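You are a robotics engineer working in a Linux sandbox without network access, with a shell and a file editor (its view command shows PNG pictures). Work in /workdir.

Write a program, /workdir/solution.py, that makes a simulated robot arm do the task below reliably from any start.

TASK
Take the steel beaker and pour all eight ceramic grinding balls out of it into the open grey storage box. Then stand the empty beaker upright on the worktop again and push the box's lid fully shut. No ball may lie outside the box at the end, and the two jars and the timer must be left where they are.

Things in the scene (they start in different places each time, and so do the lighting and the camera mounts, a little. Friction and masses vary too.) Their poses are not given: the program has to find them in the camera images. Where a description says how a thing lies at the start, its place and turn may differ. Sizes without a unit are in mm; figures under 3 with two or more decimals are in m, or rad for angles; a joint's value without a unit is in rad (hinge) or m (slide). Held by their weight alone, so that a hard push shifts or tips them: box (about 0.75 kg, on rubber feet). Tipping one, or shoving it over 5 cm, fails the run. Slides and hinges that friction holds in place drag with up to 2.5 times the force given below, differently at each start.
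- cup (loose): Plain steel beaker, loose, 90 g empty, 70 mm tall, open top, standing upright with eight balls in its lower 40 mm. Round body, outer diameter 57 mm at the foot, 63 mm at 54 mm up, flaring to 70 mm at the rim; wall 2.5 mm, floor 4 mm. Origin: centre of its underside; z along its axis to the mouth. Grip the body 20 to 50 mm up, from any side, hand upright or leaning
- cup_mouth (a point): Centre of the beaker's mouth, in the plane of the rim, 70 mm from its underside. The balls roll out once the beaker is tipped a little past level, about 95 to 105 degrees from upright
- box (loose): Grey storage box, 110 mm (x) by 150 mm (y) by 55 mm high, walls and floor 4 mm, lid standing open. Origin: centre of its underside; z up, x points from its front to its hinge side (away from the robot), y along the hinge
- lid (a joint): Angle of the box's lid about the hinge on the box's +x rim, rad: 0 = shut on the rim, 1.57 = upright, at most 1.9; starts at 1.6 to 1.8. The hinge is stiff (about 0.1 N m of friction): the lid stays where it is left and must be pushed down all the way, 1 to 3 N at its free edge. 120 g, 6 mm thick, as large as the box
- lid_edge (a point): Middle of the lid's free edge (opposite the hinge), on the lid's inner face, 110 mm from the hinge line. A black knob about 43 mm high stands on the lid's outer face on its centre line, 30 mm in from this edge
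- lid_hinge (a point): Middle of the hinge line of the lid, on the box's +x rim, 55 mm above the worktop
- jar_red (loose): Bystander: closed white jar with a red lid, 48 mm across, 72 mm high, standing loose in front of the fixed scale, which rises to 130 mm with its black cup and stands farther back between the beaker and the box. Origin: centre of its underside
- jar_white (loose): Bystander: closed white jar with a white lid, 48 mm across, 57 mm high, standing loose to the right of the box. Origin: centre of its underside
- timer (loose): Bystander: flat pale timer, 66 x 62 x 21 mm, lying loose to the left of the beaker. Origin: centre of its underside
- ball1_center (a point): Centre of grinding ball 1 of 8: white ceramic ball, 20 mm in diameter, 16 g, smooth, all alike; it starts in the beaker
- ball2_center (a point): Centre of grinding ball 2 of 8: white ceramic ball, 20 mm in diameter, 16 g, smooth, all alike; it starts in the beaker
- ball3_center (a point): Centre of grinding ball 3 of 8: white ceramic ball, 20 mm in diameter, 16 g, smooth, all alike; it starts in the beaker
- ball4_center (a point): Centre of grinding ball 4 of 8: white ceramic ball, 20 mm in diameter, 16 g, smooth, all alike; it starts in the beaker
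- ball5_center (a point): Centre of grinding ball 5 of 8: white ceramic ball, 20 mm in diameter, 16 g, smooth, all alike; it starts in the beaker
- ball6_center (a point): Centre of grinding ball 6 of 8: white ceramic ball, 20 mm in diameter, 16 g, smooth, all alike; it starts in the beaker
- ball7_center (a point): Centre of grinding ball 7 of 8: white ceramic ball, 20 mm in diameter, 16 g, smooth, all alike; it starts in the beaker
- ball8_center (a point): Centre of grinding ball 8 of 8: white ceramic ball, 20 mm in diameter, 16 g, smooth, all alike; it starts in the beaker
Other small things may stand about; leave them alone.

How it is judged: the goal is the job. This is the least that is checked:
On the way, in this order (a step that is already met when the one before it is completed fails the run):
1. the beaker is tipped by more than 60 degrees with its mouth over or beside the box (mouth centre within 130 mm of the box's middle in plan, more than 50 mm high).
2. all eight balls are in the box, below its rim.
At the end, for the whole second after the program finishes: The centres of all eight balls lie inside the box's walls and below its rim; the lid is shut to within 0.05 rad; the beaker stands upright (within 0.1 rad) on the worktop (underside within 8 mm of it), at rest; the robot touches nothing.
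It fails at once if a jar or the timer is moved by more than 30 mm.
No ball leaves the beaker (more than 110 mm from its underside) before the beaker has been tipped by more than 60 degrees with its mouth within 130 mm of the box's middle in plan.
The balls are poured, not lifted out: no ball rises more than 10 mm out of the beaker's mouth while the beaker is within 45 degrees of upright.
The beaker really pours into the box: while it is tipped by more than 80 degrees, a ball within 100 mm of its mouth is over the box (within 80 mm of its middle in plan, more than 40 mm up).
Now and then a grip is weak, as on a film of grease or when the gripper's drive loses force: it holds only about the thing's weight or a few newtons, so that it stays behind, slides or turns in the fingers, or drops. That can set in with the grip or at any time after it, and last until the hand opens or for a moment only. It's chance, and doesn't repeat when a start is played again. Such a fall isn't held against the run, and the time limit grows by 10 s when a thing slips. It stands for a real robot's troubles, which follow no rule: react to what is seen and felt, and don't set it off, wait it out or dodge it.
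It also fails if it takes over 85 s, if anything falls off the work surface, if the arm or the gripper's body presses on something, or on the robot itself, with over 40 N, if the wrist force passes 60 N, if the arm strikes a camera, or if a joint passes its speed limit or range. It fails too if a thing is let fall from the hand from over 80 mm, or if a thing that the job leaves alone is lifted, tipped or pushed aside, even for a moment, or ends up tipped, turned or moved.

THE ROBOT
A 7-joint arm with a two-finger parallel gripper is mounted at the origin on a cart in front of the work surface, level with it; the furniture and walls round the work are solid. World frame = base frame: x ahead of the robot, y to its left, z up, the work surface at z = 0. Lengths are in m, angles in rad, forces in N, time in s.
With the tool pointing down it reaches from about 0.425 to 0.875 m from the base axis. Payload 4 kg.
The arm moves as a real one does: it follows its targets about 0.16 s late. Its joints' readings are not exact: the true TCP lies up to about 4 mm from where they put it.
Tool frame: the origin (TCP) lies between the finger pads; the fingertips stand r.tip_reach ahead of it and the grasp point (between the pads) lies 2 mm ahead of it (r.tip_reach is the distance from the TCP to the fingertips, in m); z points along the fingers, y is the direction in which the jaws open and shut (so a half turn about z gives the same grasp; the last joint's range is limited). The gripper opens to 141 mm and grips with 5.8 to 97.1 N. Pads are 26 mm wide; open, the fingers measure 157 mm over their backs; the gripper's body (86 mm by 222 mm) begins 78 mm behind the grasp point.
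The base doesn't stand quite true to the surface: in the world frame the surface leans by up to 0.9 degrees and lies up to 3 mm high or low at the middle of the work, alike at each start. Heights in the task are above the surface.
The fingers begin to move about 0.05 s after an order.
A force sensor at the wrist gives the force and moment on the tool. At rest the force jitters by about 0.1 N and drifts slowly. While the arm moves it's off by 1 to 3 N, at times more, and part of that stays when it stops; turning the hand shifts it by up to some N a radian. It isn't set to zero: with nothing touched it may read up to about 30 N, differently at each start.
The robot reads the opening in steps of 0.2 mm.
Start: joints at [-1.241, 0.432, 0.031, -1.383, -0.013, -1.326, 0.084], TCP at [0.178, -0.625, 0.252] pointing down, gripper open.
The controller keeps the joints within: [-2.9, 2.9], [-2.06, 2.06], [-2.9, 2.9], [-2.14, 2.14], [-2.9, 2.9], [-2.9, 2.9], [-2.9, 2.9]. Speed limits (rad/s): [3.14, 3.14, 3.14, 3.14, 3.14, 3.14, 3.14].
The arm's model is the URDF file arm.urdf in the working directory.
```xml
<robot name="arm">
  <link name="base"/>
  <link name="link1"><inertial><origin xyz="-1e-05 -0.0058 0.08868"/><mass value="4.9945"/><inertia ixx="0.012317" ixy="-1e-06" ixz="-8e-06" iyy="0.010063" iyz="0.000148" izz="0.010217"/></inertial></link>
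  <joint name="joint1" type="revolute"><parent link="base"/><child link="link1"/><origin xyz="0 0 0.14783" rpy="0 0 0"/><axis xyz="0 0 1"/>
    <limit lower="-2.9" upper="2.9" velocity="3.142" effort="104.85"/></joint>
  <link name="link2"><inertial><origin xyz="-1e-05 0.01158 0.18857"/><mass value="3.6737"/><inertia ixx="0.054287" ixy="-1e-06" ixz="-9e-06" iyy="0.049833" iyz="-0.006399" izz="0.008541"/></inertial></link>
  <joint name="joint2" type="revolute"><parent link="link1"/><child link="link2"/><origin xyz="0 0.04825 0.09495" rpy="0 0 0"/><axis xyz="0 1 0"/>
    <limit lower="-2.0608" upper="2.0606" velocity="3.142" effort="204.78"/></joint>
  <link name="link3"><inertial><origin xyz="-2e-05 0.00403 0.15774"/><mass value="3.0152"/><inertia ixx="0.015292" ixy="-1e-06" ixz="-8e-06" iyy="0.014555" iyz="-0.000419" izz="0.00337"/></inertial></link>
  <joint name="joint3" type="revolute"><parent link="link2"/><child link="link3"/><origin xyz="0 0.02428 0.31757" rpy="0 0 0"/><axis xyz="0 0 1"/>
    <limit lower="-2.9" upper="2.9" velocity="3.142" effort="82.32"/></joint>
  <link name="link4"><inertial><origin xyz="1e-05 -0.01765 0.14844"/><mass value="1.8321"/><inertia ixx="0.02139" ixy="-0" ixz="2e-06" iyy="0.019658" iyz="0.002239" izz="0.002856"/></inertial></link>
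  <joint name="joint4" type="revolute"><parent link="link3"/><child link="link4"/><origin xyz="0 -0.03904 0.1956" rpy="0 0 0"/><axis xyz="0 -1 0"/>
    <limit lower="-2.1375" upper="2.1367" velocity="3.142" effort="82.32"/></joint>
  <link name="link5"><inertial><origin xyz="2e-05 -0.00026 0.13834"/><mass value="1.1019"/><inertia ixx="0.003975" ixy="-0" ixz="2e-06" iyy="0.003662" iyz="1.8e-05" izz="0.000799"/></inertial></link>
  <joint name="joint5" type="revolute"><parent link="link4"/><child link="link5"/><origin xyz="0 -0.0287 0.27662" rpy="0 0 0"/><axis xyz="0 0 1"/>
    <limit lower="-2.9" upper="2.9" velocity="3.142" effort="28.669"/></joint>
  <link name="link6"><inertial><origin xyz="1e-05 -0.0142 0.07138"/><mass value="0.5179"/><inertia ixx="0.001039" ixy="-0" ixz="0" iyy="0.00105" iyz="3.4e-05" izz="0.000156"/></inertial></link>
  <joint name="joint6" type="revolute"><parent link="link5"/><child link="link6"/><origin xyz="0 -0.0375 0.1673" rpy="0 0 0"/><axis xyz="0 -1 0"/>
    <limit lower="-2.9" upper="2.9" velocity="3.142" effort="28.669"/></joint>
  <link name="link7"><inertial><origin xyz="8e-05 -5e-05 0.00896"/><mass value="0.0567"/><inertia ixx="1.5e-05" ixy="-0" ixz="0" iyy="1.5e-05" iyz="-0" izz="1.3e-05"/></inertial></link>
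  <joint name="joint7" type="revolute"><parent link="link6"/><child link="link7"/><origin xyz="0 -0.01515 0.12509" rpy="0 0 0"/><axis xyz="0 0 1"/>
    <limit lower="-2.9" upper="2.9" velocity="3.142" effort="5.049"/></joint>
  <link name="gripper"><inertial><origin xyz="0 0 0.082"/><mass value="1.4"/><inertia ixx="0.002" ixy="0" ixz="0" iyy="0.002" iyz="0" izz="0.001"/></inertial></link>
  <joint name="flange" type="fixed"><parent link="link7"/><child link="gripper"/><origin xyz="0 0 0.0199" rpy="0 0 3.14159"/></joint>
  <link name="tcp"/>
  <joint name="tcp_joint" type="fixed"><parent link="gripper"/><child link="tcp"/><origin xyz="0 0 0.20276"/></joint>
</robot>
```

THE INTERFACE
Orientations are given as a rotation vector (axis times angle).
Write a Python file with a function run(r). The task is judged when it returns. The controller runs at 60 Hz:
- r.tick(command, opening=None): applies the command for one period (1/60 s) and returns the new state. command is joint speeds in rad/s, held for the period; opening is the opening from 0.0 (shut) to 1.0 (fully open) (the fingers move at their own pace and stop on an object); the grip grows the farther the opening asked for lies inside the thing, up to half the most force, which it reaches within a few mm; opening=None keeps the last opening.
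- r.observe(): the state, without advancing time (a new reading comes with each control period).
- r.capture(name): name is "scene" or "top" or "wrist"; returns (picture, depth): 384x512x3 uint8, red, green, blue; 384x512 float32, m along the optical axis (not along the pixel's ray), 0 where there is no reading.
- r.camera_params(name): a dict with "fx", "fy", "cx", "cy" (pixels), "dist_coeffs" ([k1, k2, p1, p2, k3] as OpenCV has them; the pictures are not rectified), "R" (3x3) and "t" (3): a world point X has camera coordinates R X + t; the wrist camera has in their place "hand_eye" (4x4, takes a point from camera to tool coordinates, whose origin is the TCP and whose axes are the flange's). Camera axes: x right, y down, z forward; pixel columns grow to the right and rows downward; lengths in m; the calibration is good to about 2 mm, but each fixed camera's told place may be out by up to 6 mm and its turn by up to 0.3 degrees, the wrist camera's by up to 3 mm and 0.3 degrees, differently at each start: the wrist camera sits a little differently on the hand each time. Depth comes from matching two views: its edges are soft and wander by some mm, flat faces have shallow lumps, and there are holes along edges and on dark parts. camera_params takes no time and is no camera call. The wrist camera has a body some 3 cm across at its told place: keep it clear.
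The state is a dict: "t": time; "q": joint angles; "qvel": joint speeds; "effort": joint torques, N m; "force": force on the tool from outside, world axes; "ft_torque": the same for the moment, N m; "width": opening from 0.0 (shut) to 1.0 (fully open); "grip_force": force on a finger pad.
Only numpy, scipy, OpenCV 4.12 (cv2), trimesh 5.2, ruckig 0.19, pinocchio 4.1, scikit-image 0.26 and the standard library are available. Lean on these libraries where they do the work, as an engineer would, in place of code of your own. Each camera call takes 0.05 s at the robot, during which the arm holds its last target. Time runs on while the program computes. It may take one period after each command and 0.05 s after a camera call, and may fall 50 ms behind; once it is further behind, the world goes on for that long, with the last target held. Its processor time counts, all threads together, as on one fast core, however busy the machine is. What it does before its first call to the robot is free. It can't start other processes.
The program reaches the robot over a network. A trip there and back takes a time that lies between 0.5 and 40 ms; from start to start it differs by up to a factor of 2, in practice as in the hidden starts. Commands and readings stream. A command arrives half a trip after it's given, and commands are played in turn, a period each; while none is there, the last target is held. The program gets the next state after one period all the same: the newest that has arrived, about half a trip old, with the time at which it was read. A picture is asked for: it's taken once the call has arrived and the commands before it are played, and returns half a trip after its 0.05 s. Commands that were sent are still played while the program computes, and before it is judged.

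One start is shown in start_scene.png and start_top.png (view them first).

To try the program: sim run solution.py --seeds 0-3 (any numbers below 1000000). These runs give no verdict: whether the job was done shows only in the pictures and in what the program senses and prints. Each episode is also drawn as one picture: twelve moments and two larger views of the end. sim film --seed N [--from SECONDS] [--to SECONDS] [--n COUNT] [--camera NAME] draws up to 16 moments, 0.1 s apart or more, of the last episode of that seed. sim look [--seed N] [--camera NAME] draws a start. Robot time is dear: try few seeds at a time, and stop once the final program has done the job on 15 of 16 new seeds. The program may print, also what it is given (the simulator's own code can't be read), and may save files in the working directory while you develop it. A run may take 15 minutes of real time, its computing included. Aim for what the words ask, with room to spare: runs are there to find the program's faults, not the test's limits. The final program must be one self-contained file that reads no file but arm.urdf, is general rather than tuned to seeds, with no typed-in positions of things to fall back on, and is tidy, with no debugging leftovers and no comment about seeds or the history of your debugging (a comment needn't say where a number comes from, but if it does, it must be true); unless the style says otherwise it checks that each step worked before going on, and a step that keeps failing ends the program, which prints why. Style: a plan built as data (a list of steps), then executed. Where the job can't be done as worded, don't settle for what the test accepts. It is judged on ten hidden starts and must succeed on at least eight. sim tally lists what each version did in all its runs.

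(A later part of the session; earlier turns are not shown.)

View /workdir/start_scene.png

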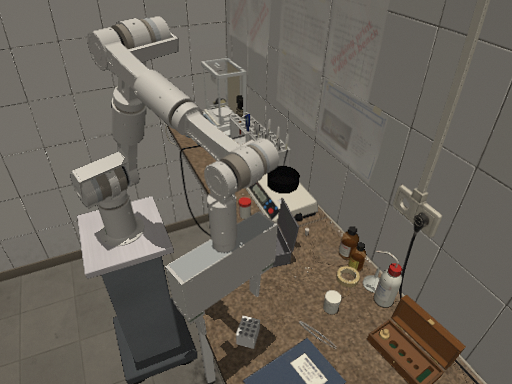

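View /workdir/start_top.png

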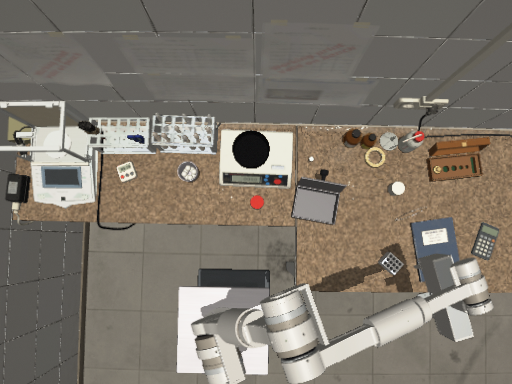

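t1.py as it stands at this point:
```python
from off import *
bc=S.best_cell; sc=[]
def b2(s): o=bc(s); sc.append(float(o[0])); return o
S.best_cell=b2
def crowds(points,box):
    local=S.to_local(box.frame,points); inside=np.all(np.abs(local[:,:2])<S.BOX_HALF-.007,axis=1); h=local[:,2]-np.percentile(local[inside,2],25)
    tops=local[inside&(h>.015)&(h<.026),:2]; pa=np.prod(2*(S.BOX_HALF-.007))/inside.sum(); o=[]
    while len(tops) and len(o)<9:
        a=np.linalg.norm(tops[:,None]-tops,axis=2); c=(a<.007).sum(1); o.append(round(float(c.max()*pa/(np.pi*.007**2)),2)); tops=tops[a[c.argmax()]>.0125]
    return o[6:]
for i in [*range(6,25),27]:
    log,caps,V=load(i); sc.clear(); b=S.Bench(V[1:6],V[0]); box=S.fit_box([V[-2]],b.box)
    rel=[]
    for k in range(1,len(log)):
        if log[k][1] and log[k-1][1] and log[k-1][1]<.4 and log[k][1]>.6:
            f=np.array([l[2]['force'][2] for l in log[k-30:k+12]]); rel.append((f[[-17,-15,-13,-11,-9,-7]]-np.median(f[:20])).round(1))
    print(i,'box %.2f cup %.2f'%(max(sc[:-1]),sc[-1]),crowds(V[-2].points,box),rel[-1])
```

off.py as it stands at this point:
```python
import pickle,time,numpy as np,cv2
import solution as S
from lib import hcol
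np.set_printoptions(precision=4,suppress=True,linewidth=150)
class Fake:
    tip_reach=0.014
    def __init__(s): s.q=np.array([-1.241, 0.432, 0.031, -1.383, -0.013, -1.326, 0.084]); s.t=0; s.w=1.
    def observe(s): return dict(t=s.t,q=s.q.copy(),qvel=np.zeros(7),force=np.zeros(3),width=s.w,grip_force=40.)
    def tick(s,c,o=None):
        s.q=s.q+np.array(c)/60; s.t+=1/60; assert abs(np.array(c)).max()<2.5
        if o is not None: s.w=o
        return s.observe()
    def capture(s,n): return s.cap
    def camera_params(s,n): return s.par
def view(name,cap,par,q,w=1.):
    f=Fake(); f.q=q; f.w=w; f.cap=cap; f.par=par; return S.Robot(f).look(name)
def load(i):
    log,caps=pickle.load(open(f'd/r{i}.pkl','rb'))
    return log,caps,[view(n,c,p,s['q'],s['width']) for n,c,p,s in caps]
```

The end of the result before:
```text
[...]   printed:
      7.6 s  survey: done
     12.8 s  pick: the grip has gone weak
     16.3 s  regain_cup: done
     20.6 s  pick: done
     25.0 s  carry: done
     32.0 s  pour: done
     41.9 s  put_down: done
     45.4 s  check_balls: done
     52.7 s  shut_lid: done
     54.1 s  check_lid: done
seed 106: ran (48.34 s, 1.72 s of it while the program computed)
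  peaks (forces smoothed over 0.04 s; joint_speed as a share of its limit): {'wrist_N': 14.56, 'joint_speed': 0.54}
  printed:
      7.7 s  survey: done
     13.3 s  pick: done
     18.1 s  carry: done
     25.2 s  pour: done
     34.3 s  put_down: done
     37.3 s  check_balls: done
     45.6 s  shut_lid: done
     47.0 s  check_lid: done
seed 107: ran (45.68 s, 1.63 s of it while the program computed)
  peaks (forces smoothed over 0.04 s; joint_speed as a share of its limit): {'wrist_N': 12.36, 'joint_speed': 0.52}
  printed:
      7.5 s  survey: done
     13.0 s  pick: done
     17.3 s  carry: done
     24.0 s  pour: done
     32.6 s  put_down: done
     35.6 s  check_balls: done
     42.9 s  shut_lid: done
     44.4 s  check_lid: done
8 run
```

```bash
cd /workdir; sim run solution.py --seeds 108-115 > d/out.txt; grep -v -E 'drawn|printed|(survey|pick|carry|pour|put_down|shut_lid): done' d/out.txt; ls pics | grep -E 'film_.*_1[01][0-9]\.png'
```

```text
seed 108: ran (47.68 s, 1.87 s of it while the program computed)
  peaks (forces smoothed over 0.04 s; joint_speed as a share of its limit): {'wrist_N': 15.08, 'joint_speed': 0.53}
     37.6 s  check_balls: done
     46.4 s  check_lid: done
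seed 109: ran (47.92 s, 1.72 s of it while the program computed)
  peaks (forces smoothed over 0.04 s; joint_speed as a share of its limit): {'wrist_N': 15.38, 'joint_speed': 0.53}
     37.4 s  check_balls: done
     46.6 s  check_lid: done
seed 110: ran (46.92 s, 1.37 s of it while the program computed)
  peaks (forces smoothed over 0.04 s; joint_speed as a share of its limit): {'wrist_N': 14.11, 'joint_speed': 0.54}
     36.2 s  check_balls: done
     45.6 s  check_lid: done
seed 111: ran (48.65 s, 2.27 s of it while the program computed)
  peaks (forces smoothed over 0.04 s; joint_speed as a share of its limit): {'wrist_N': 16.0, 'joint_speed': 0.55}
     38.0 s  check_balls: done
     47.4 s  check_lid: done
seed 112: ran (49.21 s, 2.15 s of it while the program computed)
  peaks (forces smoothed over 0.04 s; joint_speed as a share of its limit): {'wrist_N': 16.63, 'joint_speed': 0.54}
     38.8 s  check_balls: done
     47.9 s  check_lid: done
seed 113: ran (48.03 s, 1.59 s of it while the program computed)
  peaks (forces smoothed over 0.04 s; joint_speed as a share of its limit): {'wrist_N': 14.54, 'joint_speed': 0.52}
     37.4 s  check_balls: done
     46.7 s  check_lid: done
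seed 114: ran (46.64 s, 1.79 s of it while the program computed)
  peaks (forces smoothed over 0.04 s; joint_speed as a share of its limit): {'wrist_N': 12.28, 'joint_speed': 0.53}
     36.4 s  check_balls: done
     45.3 s  check_lid: done
seed 115: ran (48.32 s, 1.66 s of it while the program computed)
  peaks (forces smoothed over 0.04 s; joint_speed as a share of its limit): {'wrist_N': 14.39, 'joint_speed': 0.52}
     38.6 s  check_balls: done
     47.0 s  check_lid: done
8 run
film_42_100.png
film_42_101.png
film_42_102.png
film_42_103.png
film_42_104.png
film_42_105.png
film_42_106.png
film_42_107.png
film_50_108.png
film_50_109.png
film_50_110.png
film_50_111.png
film_50_112.png
film_50_113.png
film_50_114.png
film_50_115.png
```

```bash
cd /workdir; python - <<'E'
import subprocess,cv2,numpy as np,glob
T=[]
for s in range(100,116):
    p=subprocess.run(f'sim look --seed {s} --camera top',shell=True,capture_output=True,text=True).stdout.split()[-1]
    a=cv2.resize(cv2.imread(p),(600,450),interpolation=cv2.INTER_CUBIC); b=cv2.imread(glob.glob(f'pics/film_*_{s}.png')[0])[675:,600:]
    w=cv2.imread(glob.glob(f'pics/film_*_{s}.png')[0])[675:990,:600]
    c=lambda i:i[140:350,100:520]
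    T.append(np.hstack([c(a),c(b),cv2.resize(w,(400,210))]))
for k in (0,1): cv2.imwrite(f'd/{"ab"[k]}.png',np.vstack(T[8*k:8*k+8]))
E
sim tally
```

View /workdir/d/a.png

View /workdir/d/b.png

```text
versions 1-3: 8 runs
version 4, dev.py: 3 runs, on seeds 2-4; peak wrist force 11 N, highest fall 68 mm, largest shift of a thing to be left alone 0 mm
version 5, dev.py: 6 runs, on seeds 2,5-7,11,23; peak wrist force 51 N, highest fall 87 mm, largest shift of a thing to be left alone 0 mm
version 6, dev.py: 8 runs, on seeds 2,8-10,12-15; peak wrist force 14 N, highest fall 84 mm, largest shift of a thing to be left alone 0 mm
version 7, fA.py: 1 runs, on seeds 16; peak wrist force 12 N, highest fall 82 mm, largest shift of a thing to be left alone 0 mm
version 8, fB.py: 1 runs, on seeds 17; peak wrist force 13 N, highest fall 90 mm, largest shift of a thing to be left alone 0 mm
version 9, fC.py: 1 runs, on seeds 18; peak wrist force 14 N, highest fall 74 mm, largest shift of a thing to be left alone 0 mm
version 10, fA.py: 1 runs, on seeds 19; peak wrist force 13 N, highest fall 81 mm, largest shift of a thing to be left alone 0 mm
version 11, fB.py: 1 runs, on seeds 20; peak wrist force 13 N, highest fall 93 mm, largest shift of a thing to be left alone 0 mm
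version 12, fC.py: 2 runs, on seeds 21-22; peak wrist force 12 N, highest fall 72 mm, largest shift of a thing to be left alone 0 mm
version 13, fC.py: 1 runs, on seeds 21; peak wrist force 5 N, highest fall 91 mm, largest shift of a thing to be left alone 0 mm
version 14, fB.py: 1 runs, on seeds 24; peak wrist force 11 N, highest fall 71 mm, largest shift of a thing to be left alone 0 mm
version 15, solution.py as it stands: 16 runs, on seeds 100-115; peak wrist force 17 N, highest fall 86 mm, largest shift of a thing to be left alone 0 mm
```

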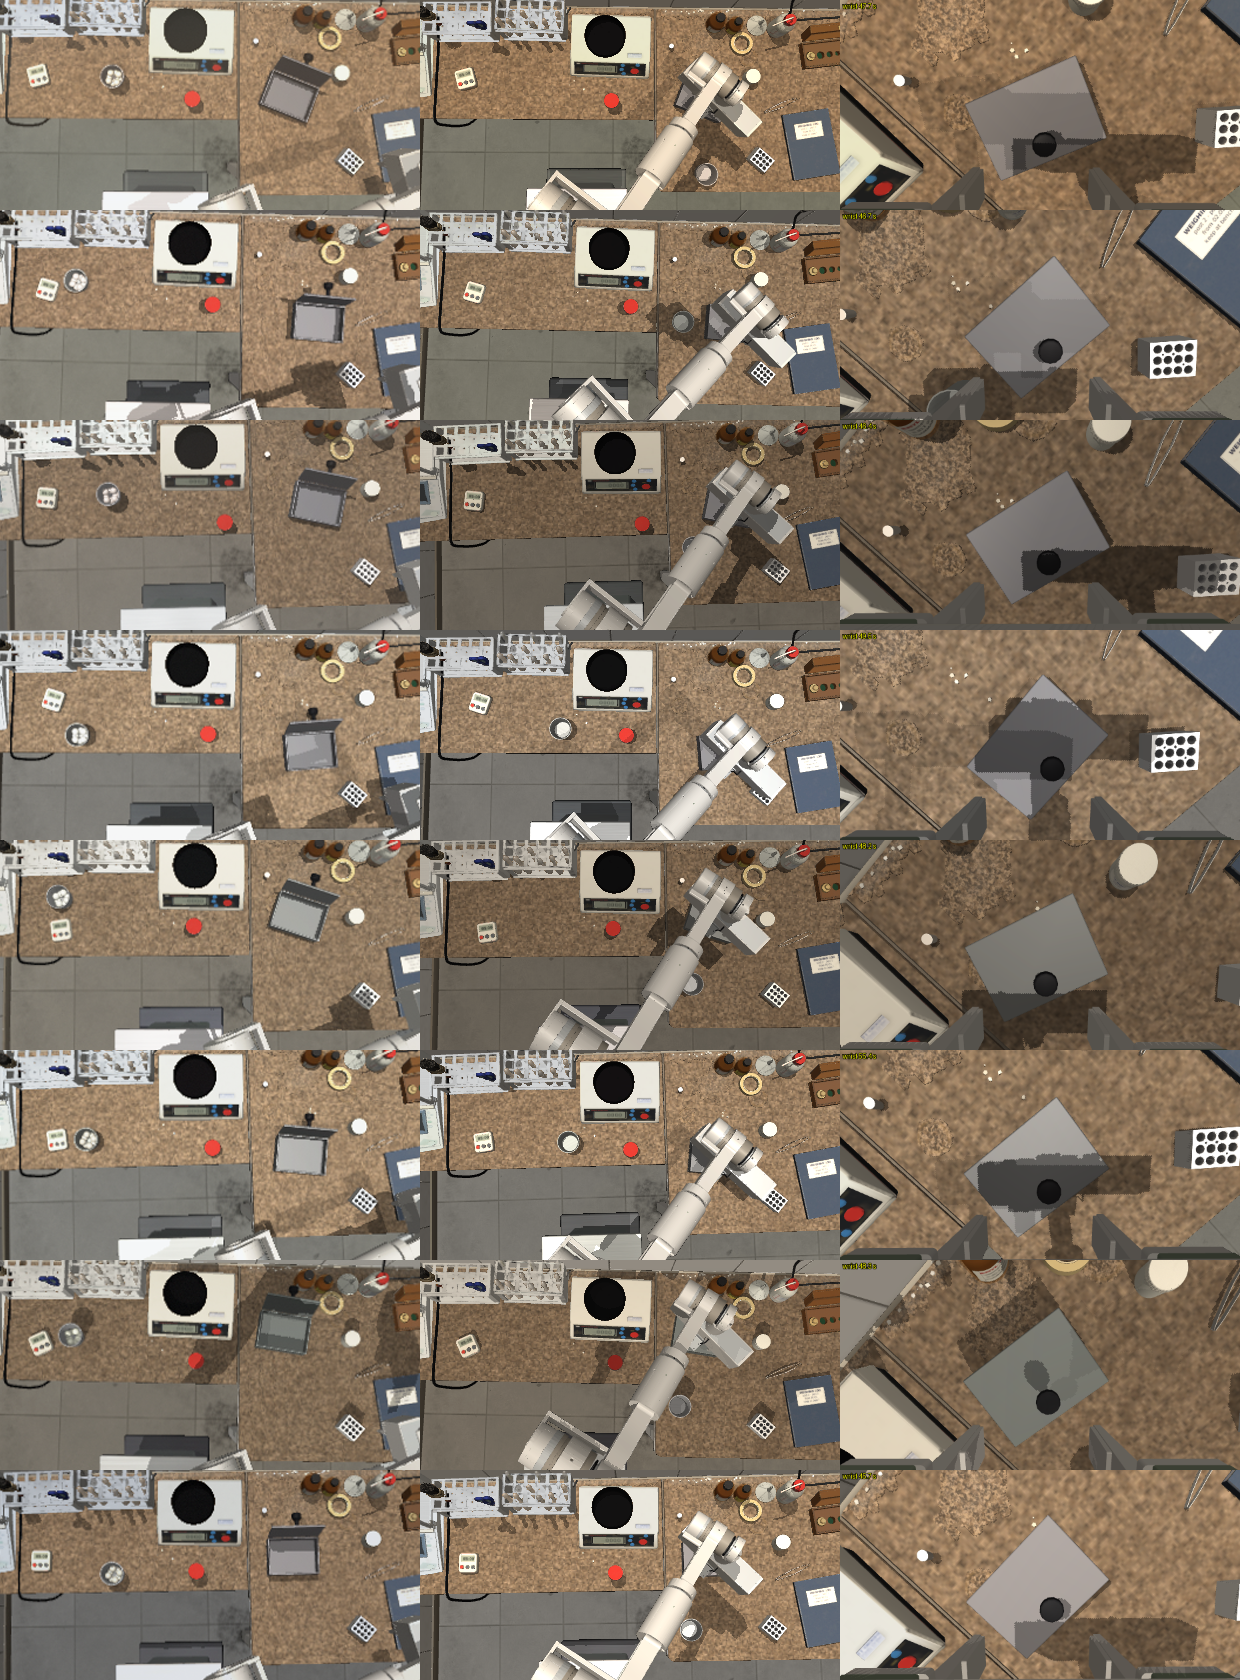

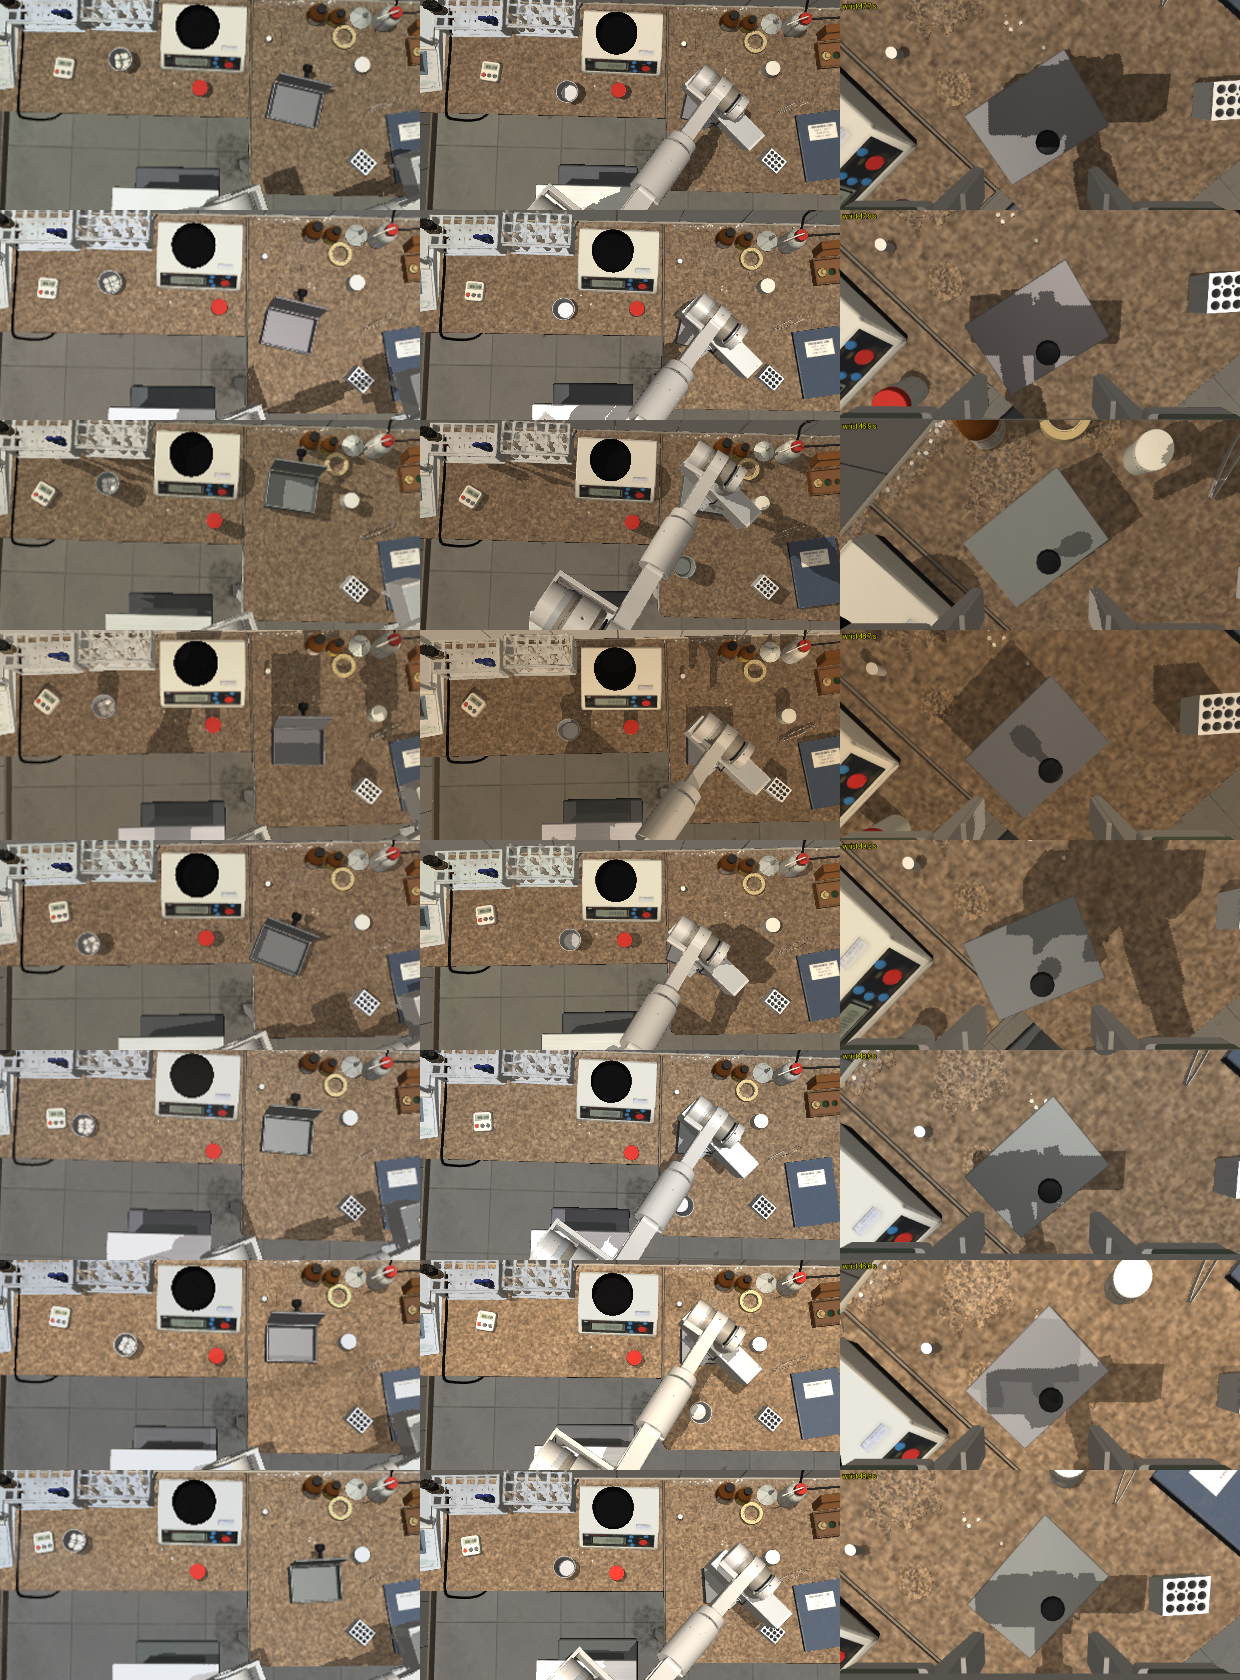

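```bash
cd /workdir; export OPENBLAS_NUM_THREADS=1; cat > t1.py <<'E'
from off import *
for i,seed,fall in ((3,4,'<=68'),(4,3,'<=68'),(19,16,82),(20,17,90),(21,18,74),(22,19,81),(23,20,93),(27,24,71),(24,22,'<=72'),(25,21,'<=72'),(26,21,'91 drop')):
    log,caps,V=load(i); j=S.Job(Fake()); j.bench=b=S.Bench(V[1:6],V[0])
    k=max(range(len(V)),key=lambda k:V[k].tool[2,2]); j.held=S.aligned(np.linalg.inv(S.grasp_pose(np.eye(4),0,np.radians(50))))
    j.robot.look=lambda:V[k-1]; j.robot.state=caps[k-1][3]; j.see_held_cup(); t1=caps[k][3]['t']; t0=caps[k-1][3]['t']
    o=[]
    cups=[np.linalg.inv(b.box.frame)@S.forward(l[2]['q'])@j.held for l in log if t0<l[2]['t']<t1]; til=np.degrees([S.tilt_of(c) for c in cups])
    for th in (70,80,90,100,110):
        c=cups[np.argmin(abs(til-th))]; P=S.to_parent(c,S.CUP_SURFACE[-16:]); o.append(int(1000*P[:,2].min()))
    P=V[k].points; L=S.to_local(b.box.frame,P); m=(abs(L[:,0])<.045)&(abs(L[:,1])<.06)&(L[:,2]<.012)
    print(seed,fall,'lip z',o,'floor seen',(1000*np.median(L[m,2])).round(1) if m.any() else None,'boxz',round(b.box.z*1000,1), 'lip xy',(1000*P[0,:0]),(S.to_parent(c,np.array([0,0,.07]))[:2]*1000).round())
E
python t1.py
```

```text
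Traceback (most recent call last):
  File "/workdir/t1.py", line 3, in <module>
    log,caps,V=load(i); j=S.Job(Fake()); j.bench=b=S.Bench(V[1:6],V[0])
               ~~~~^^^
  File "/workdir/off.py", line 19, in load
    return log,caps,[view(n,c,p,s['q'],s['width']) for n,c,p,s in caps]
                     ~~~~^^^^^^^^^^^^^^^^^^^^^^^^^
  File "/workdir/off.py", line 16, in view
    f=Fake(); f.q=q; f.w=w; f.cap=cap; f.par=par; return S.Robot(f).look(name)
                                                         ~~~~~~~^^^
  File "/workdir/solution.py", line 230, in __init__
    self.camera_body = CAMERA_BODY + r.camera_params("wrist")["hand_eye"][:3, 3]
                                     ~~~~~~~~~~~~~~~~~~~~~~~~^^^^^^^^^^^^
KeyError: 'hand_eye'
```

```bash
cd /workdir; export OPENBLAS_NUM_THREADS=1; sed -i "s/    def camera_params(s,n): return s.par/    def camera_params(s,n): return WP if n=='wrist' and 'hand_eye' not in getattr(s,'par',{}) else s.par/; s/^class Fake:/WP=pickle.load(open('d\/p0.pkl','rb'))['wrist'][1]\nclass Fake:/" off.py; python t1.py
```

```text
4 <=68 lip z [83, 74, 69, 67, 67] floor seen 7.2 boxz -4.2 lip xy [] [-10.  16.]
3 <=68 lip z [84, 70, 67, 67, 66] floor seen 3.7 boxz 0.8 lip xy [] [-10.  14.]
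16 82 lip z [84, 72, 67, 66, 66] floor seen 6.4 boxz -0.5 lip xy [] [-12.  16.]
17 90 lip z [92, 82, 74, 74, 73] floor seen -0.2 boxz 4.9 lip xy [] [-12.  12.]
18 74 lip z [84, 72, 68, 67, 66] floor seen 6.3 boxz -0.7 lip xy [] [-10.  14.]
19 81 lip z [84, 75, 69, 67, 67] floor seen 4.0 boxz 1.8 lip xy [] [-9. 15.]
20 93 lip z [86, 74, 67, 67, 67] floor seen 5.3 boxz 0.4 lip xy [] [-8. 14.]
24 71 lip z [85, 71, 67, 67, 67] floor seen 11.0 boxz 0.1 lip xy [] [-11.  16.]
22 <=72 lip z [91, 80, 75, 75, 74] floor seen 5.5 boxz -0.3 lip xy [] [-10.  13.]
21 <=72 lip z [86, 72, 67, 66, 66] floor seen 2.2 boxz 2.0 lip xy [] [-13.  13.]
21 91 drop lip z [87, 75, 69, 67, 66] floor seen 2.5 boxz 2.0 lip xy [] [-9. 14.]
```

```bash
cd /workdir; sim film --seed 20 --from 27.9 --to 29.4 --n 16 --camera wrist
```

```text
picture: /workdir/pics/part_1_20.png
```

View /workdir/pics/part_1_20.png

```bash
cd /workdir; export OPENBLAS_NUM_THREADS=1; cat > t1.py <<'E'
from off import *
log,caps=pickle.load(open('d/r23.pkl','rb')); held=S.aligned(np.linalg.inv(S.grasp_pose(np.eye(4),0,np.radians(50))))
for l in [l for l in log if 27<l[2]['t']<30.5][::6]: print(round(l[2]['t'],1),round(np.degrees(S.tilt_of(S.forward(l[2]['q'])@held))),l[2]['force'][2].round(1),end=' | ')
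E
python t1.py
```

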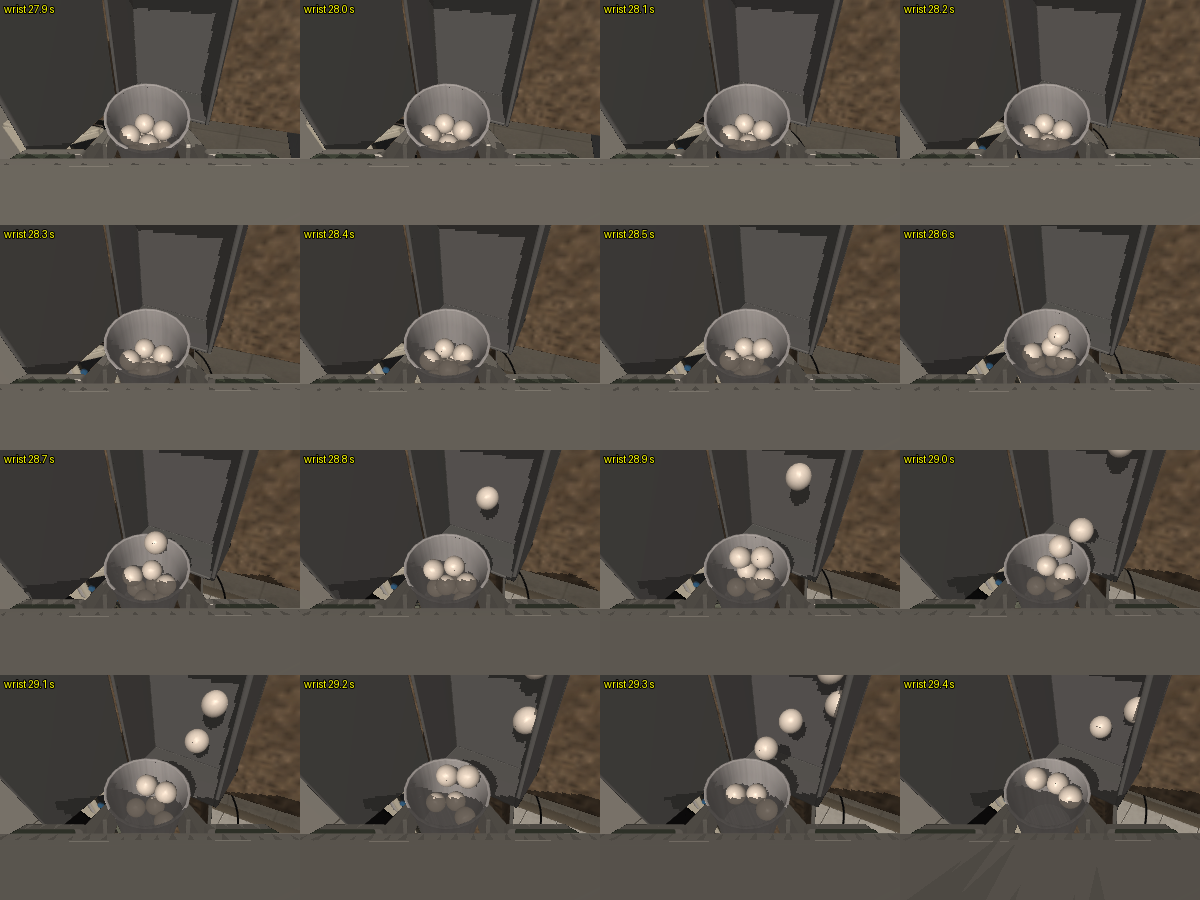

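```text
27.0 64 -0.8 | 27.1 66 -0.7 | 27.2 68 -0.3 | 27.3 70 -1.3 | 27.4 71 -0.3 | 27.5 73 -1.0 | 27.6 74 -0.5 | 27.7 75 -0.5 | 27.8 77 -0.7 | 27.9 78 -0.8 | 28.0 79 -0.4 | 28.1 80 -0.1 | 28.2 81 -0.4 | 28.3 82 -0.0 | 28.4 83 -0.5 | 28.5 84 -0.6 | 28.6 85 -0.7 | 28.7 86 0.2 | 28.8 87 -0.2 | 28.9 88 -0.7 | 29.0 89 0.1 | 29.1 90 0.1 | 29.2 91 -0.4 | 29.3 93 0.5 | 29.4 94 0.3 | 29.5 95 0.7 | 29.6 97 0.3 | 29.7 98 0.6 | 29.8 100 1.1 | 29.9 102 1.1 | 30.0 104 1.3 | 30.1 106 0.3 | 30.2 108 0.9 | 30.3 110 0.6 | 30.4 112 1.2 |
```

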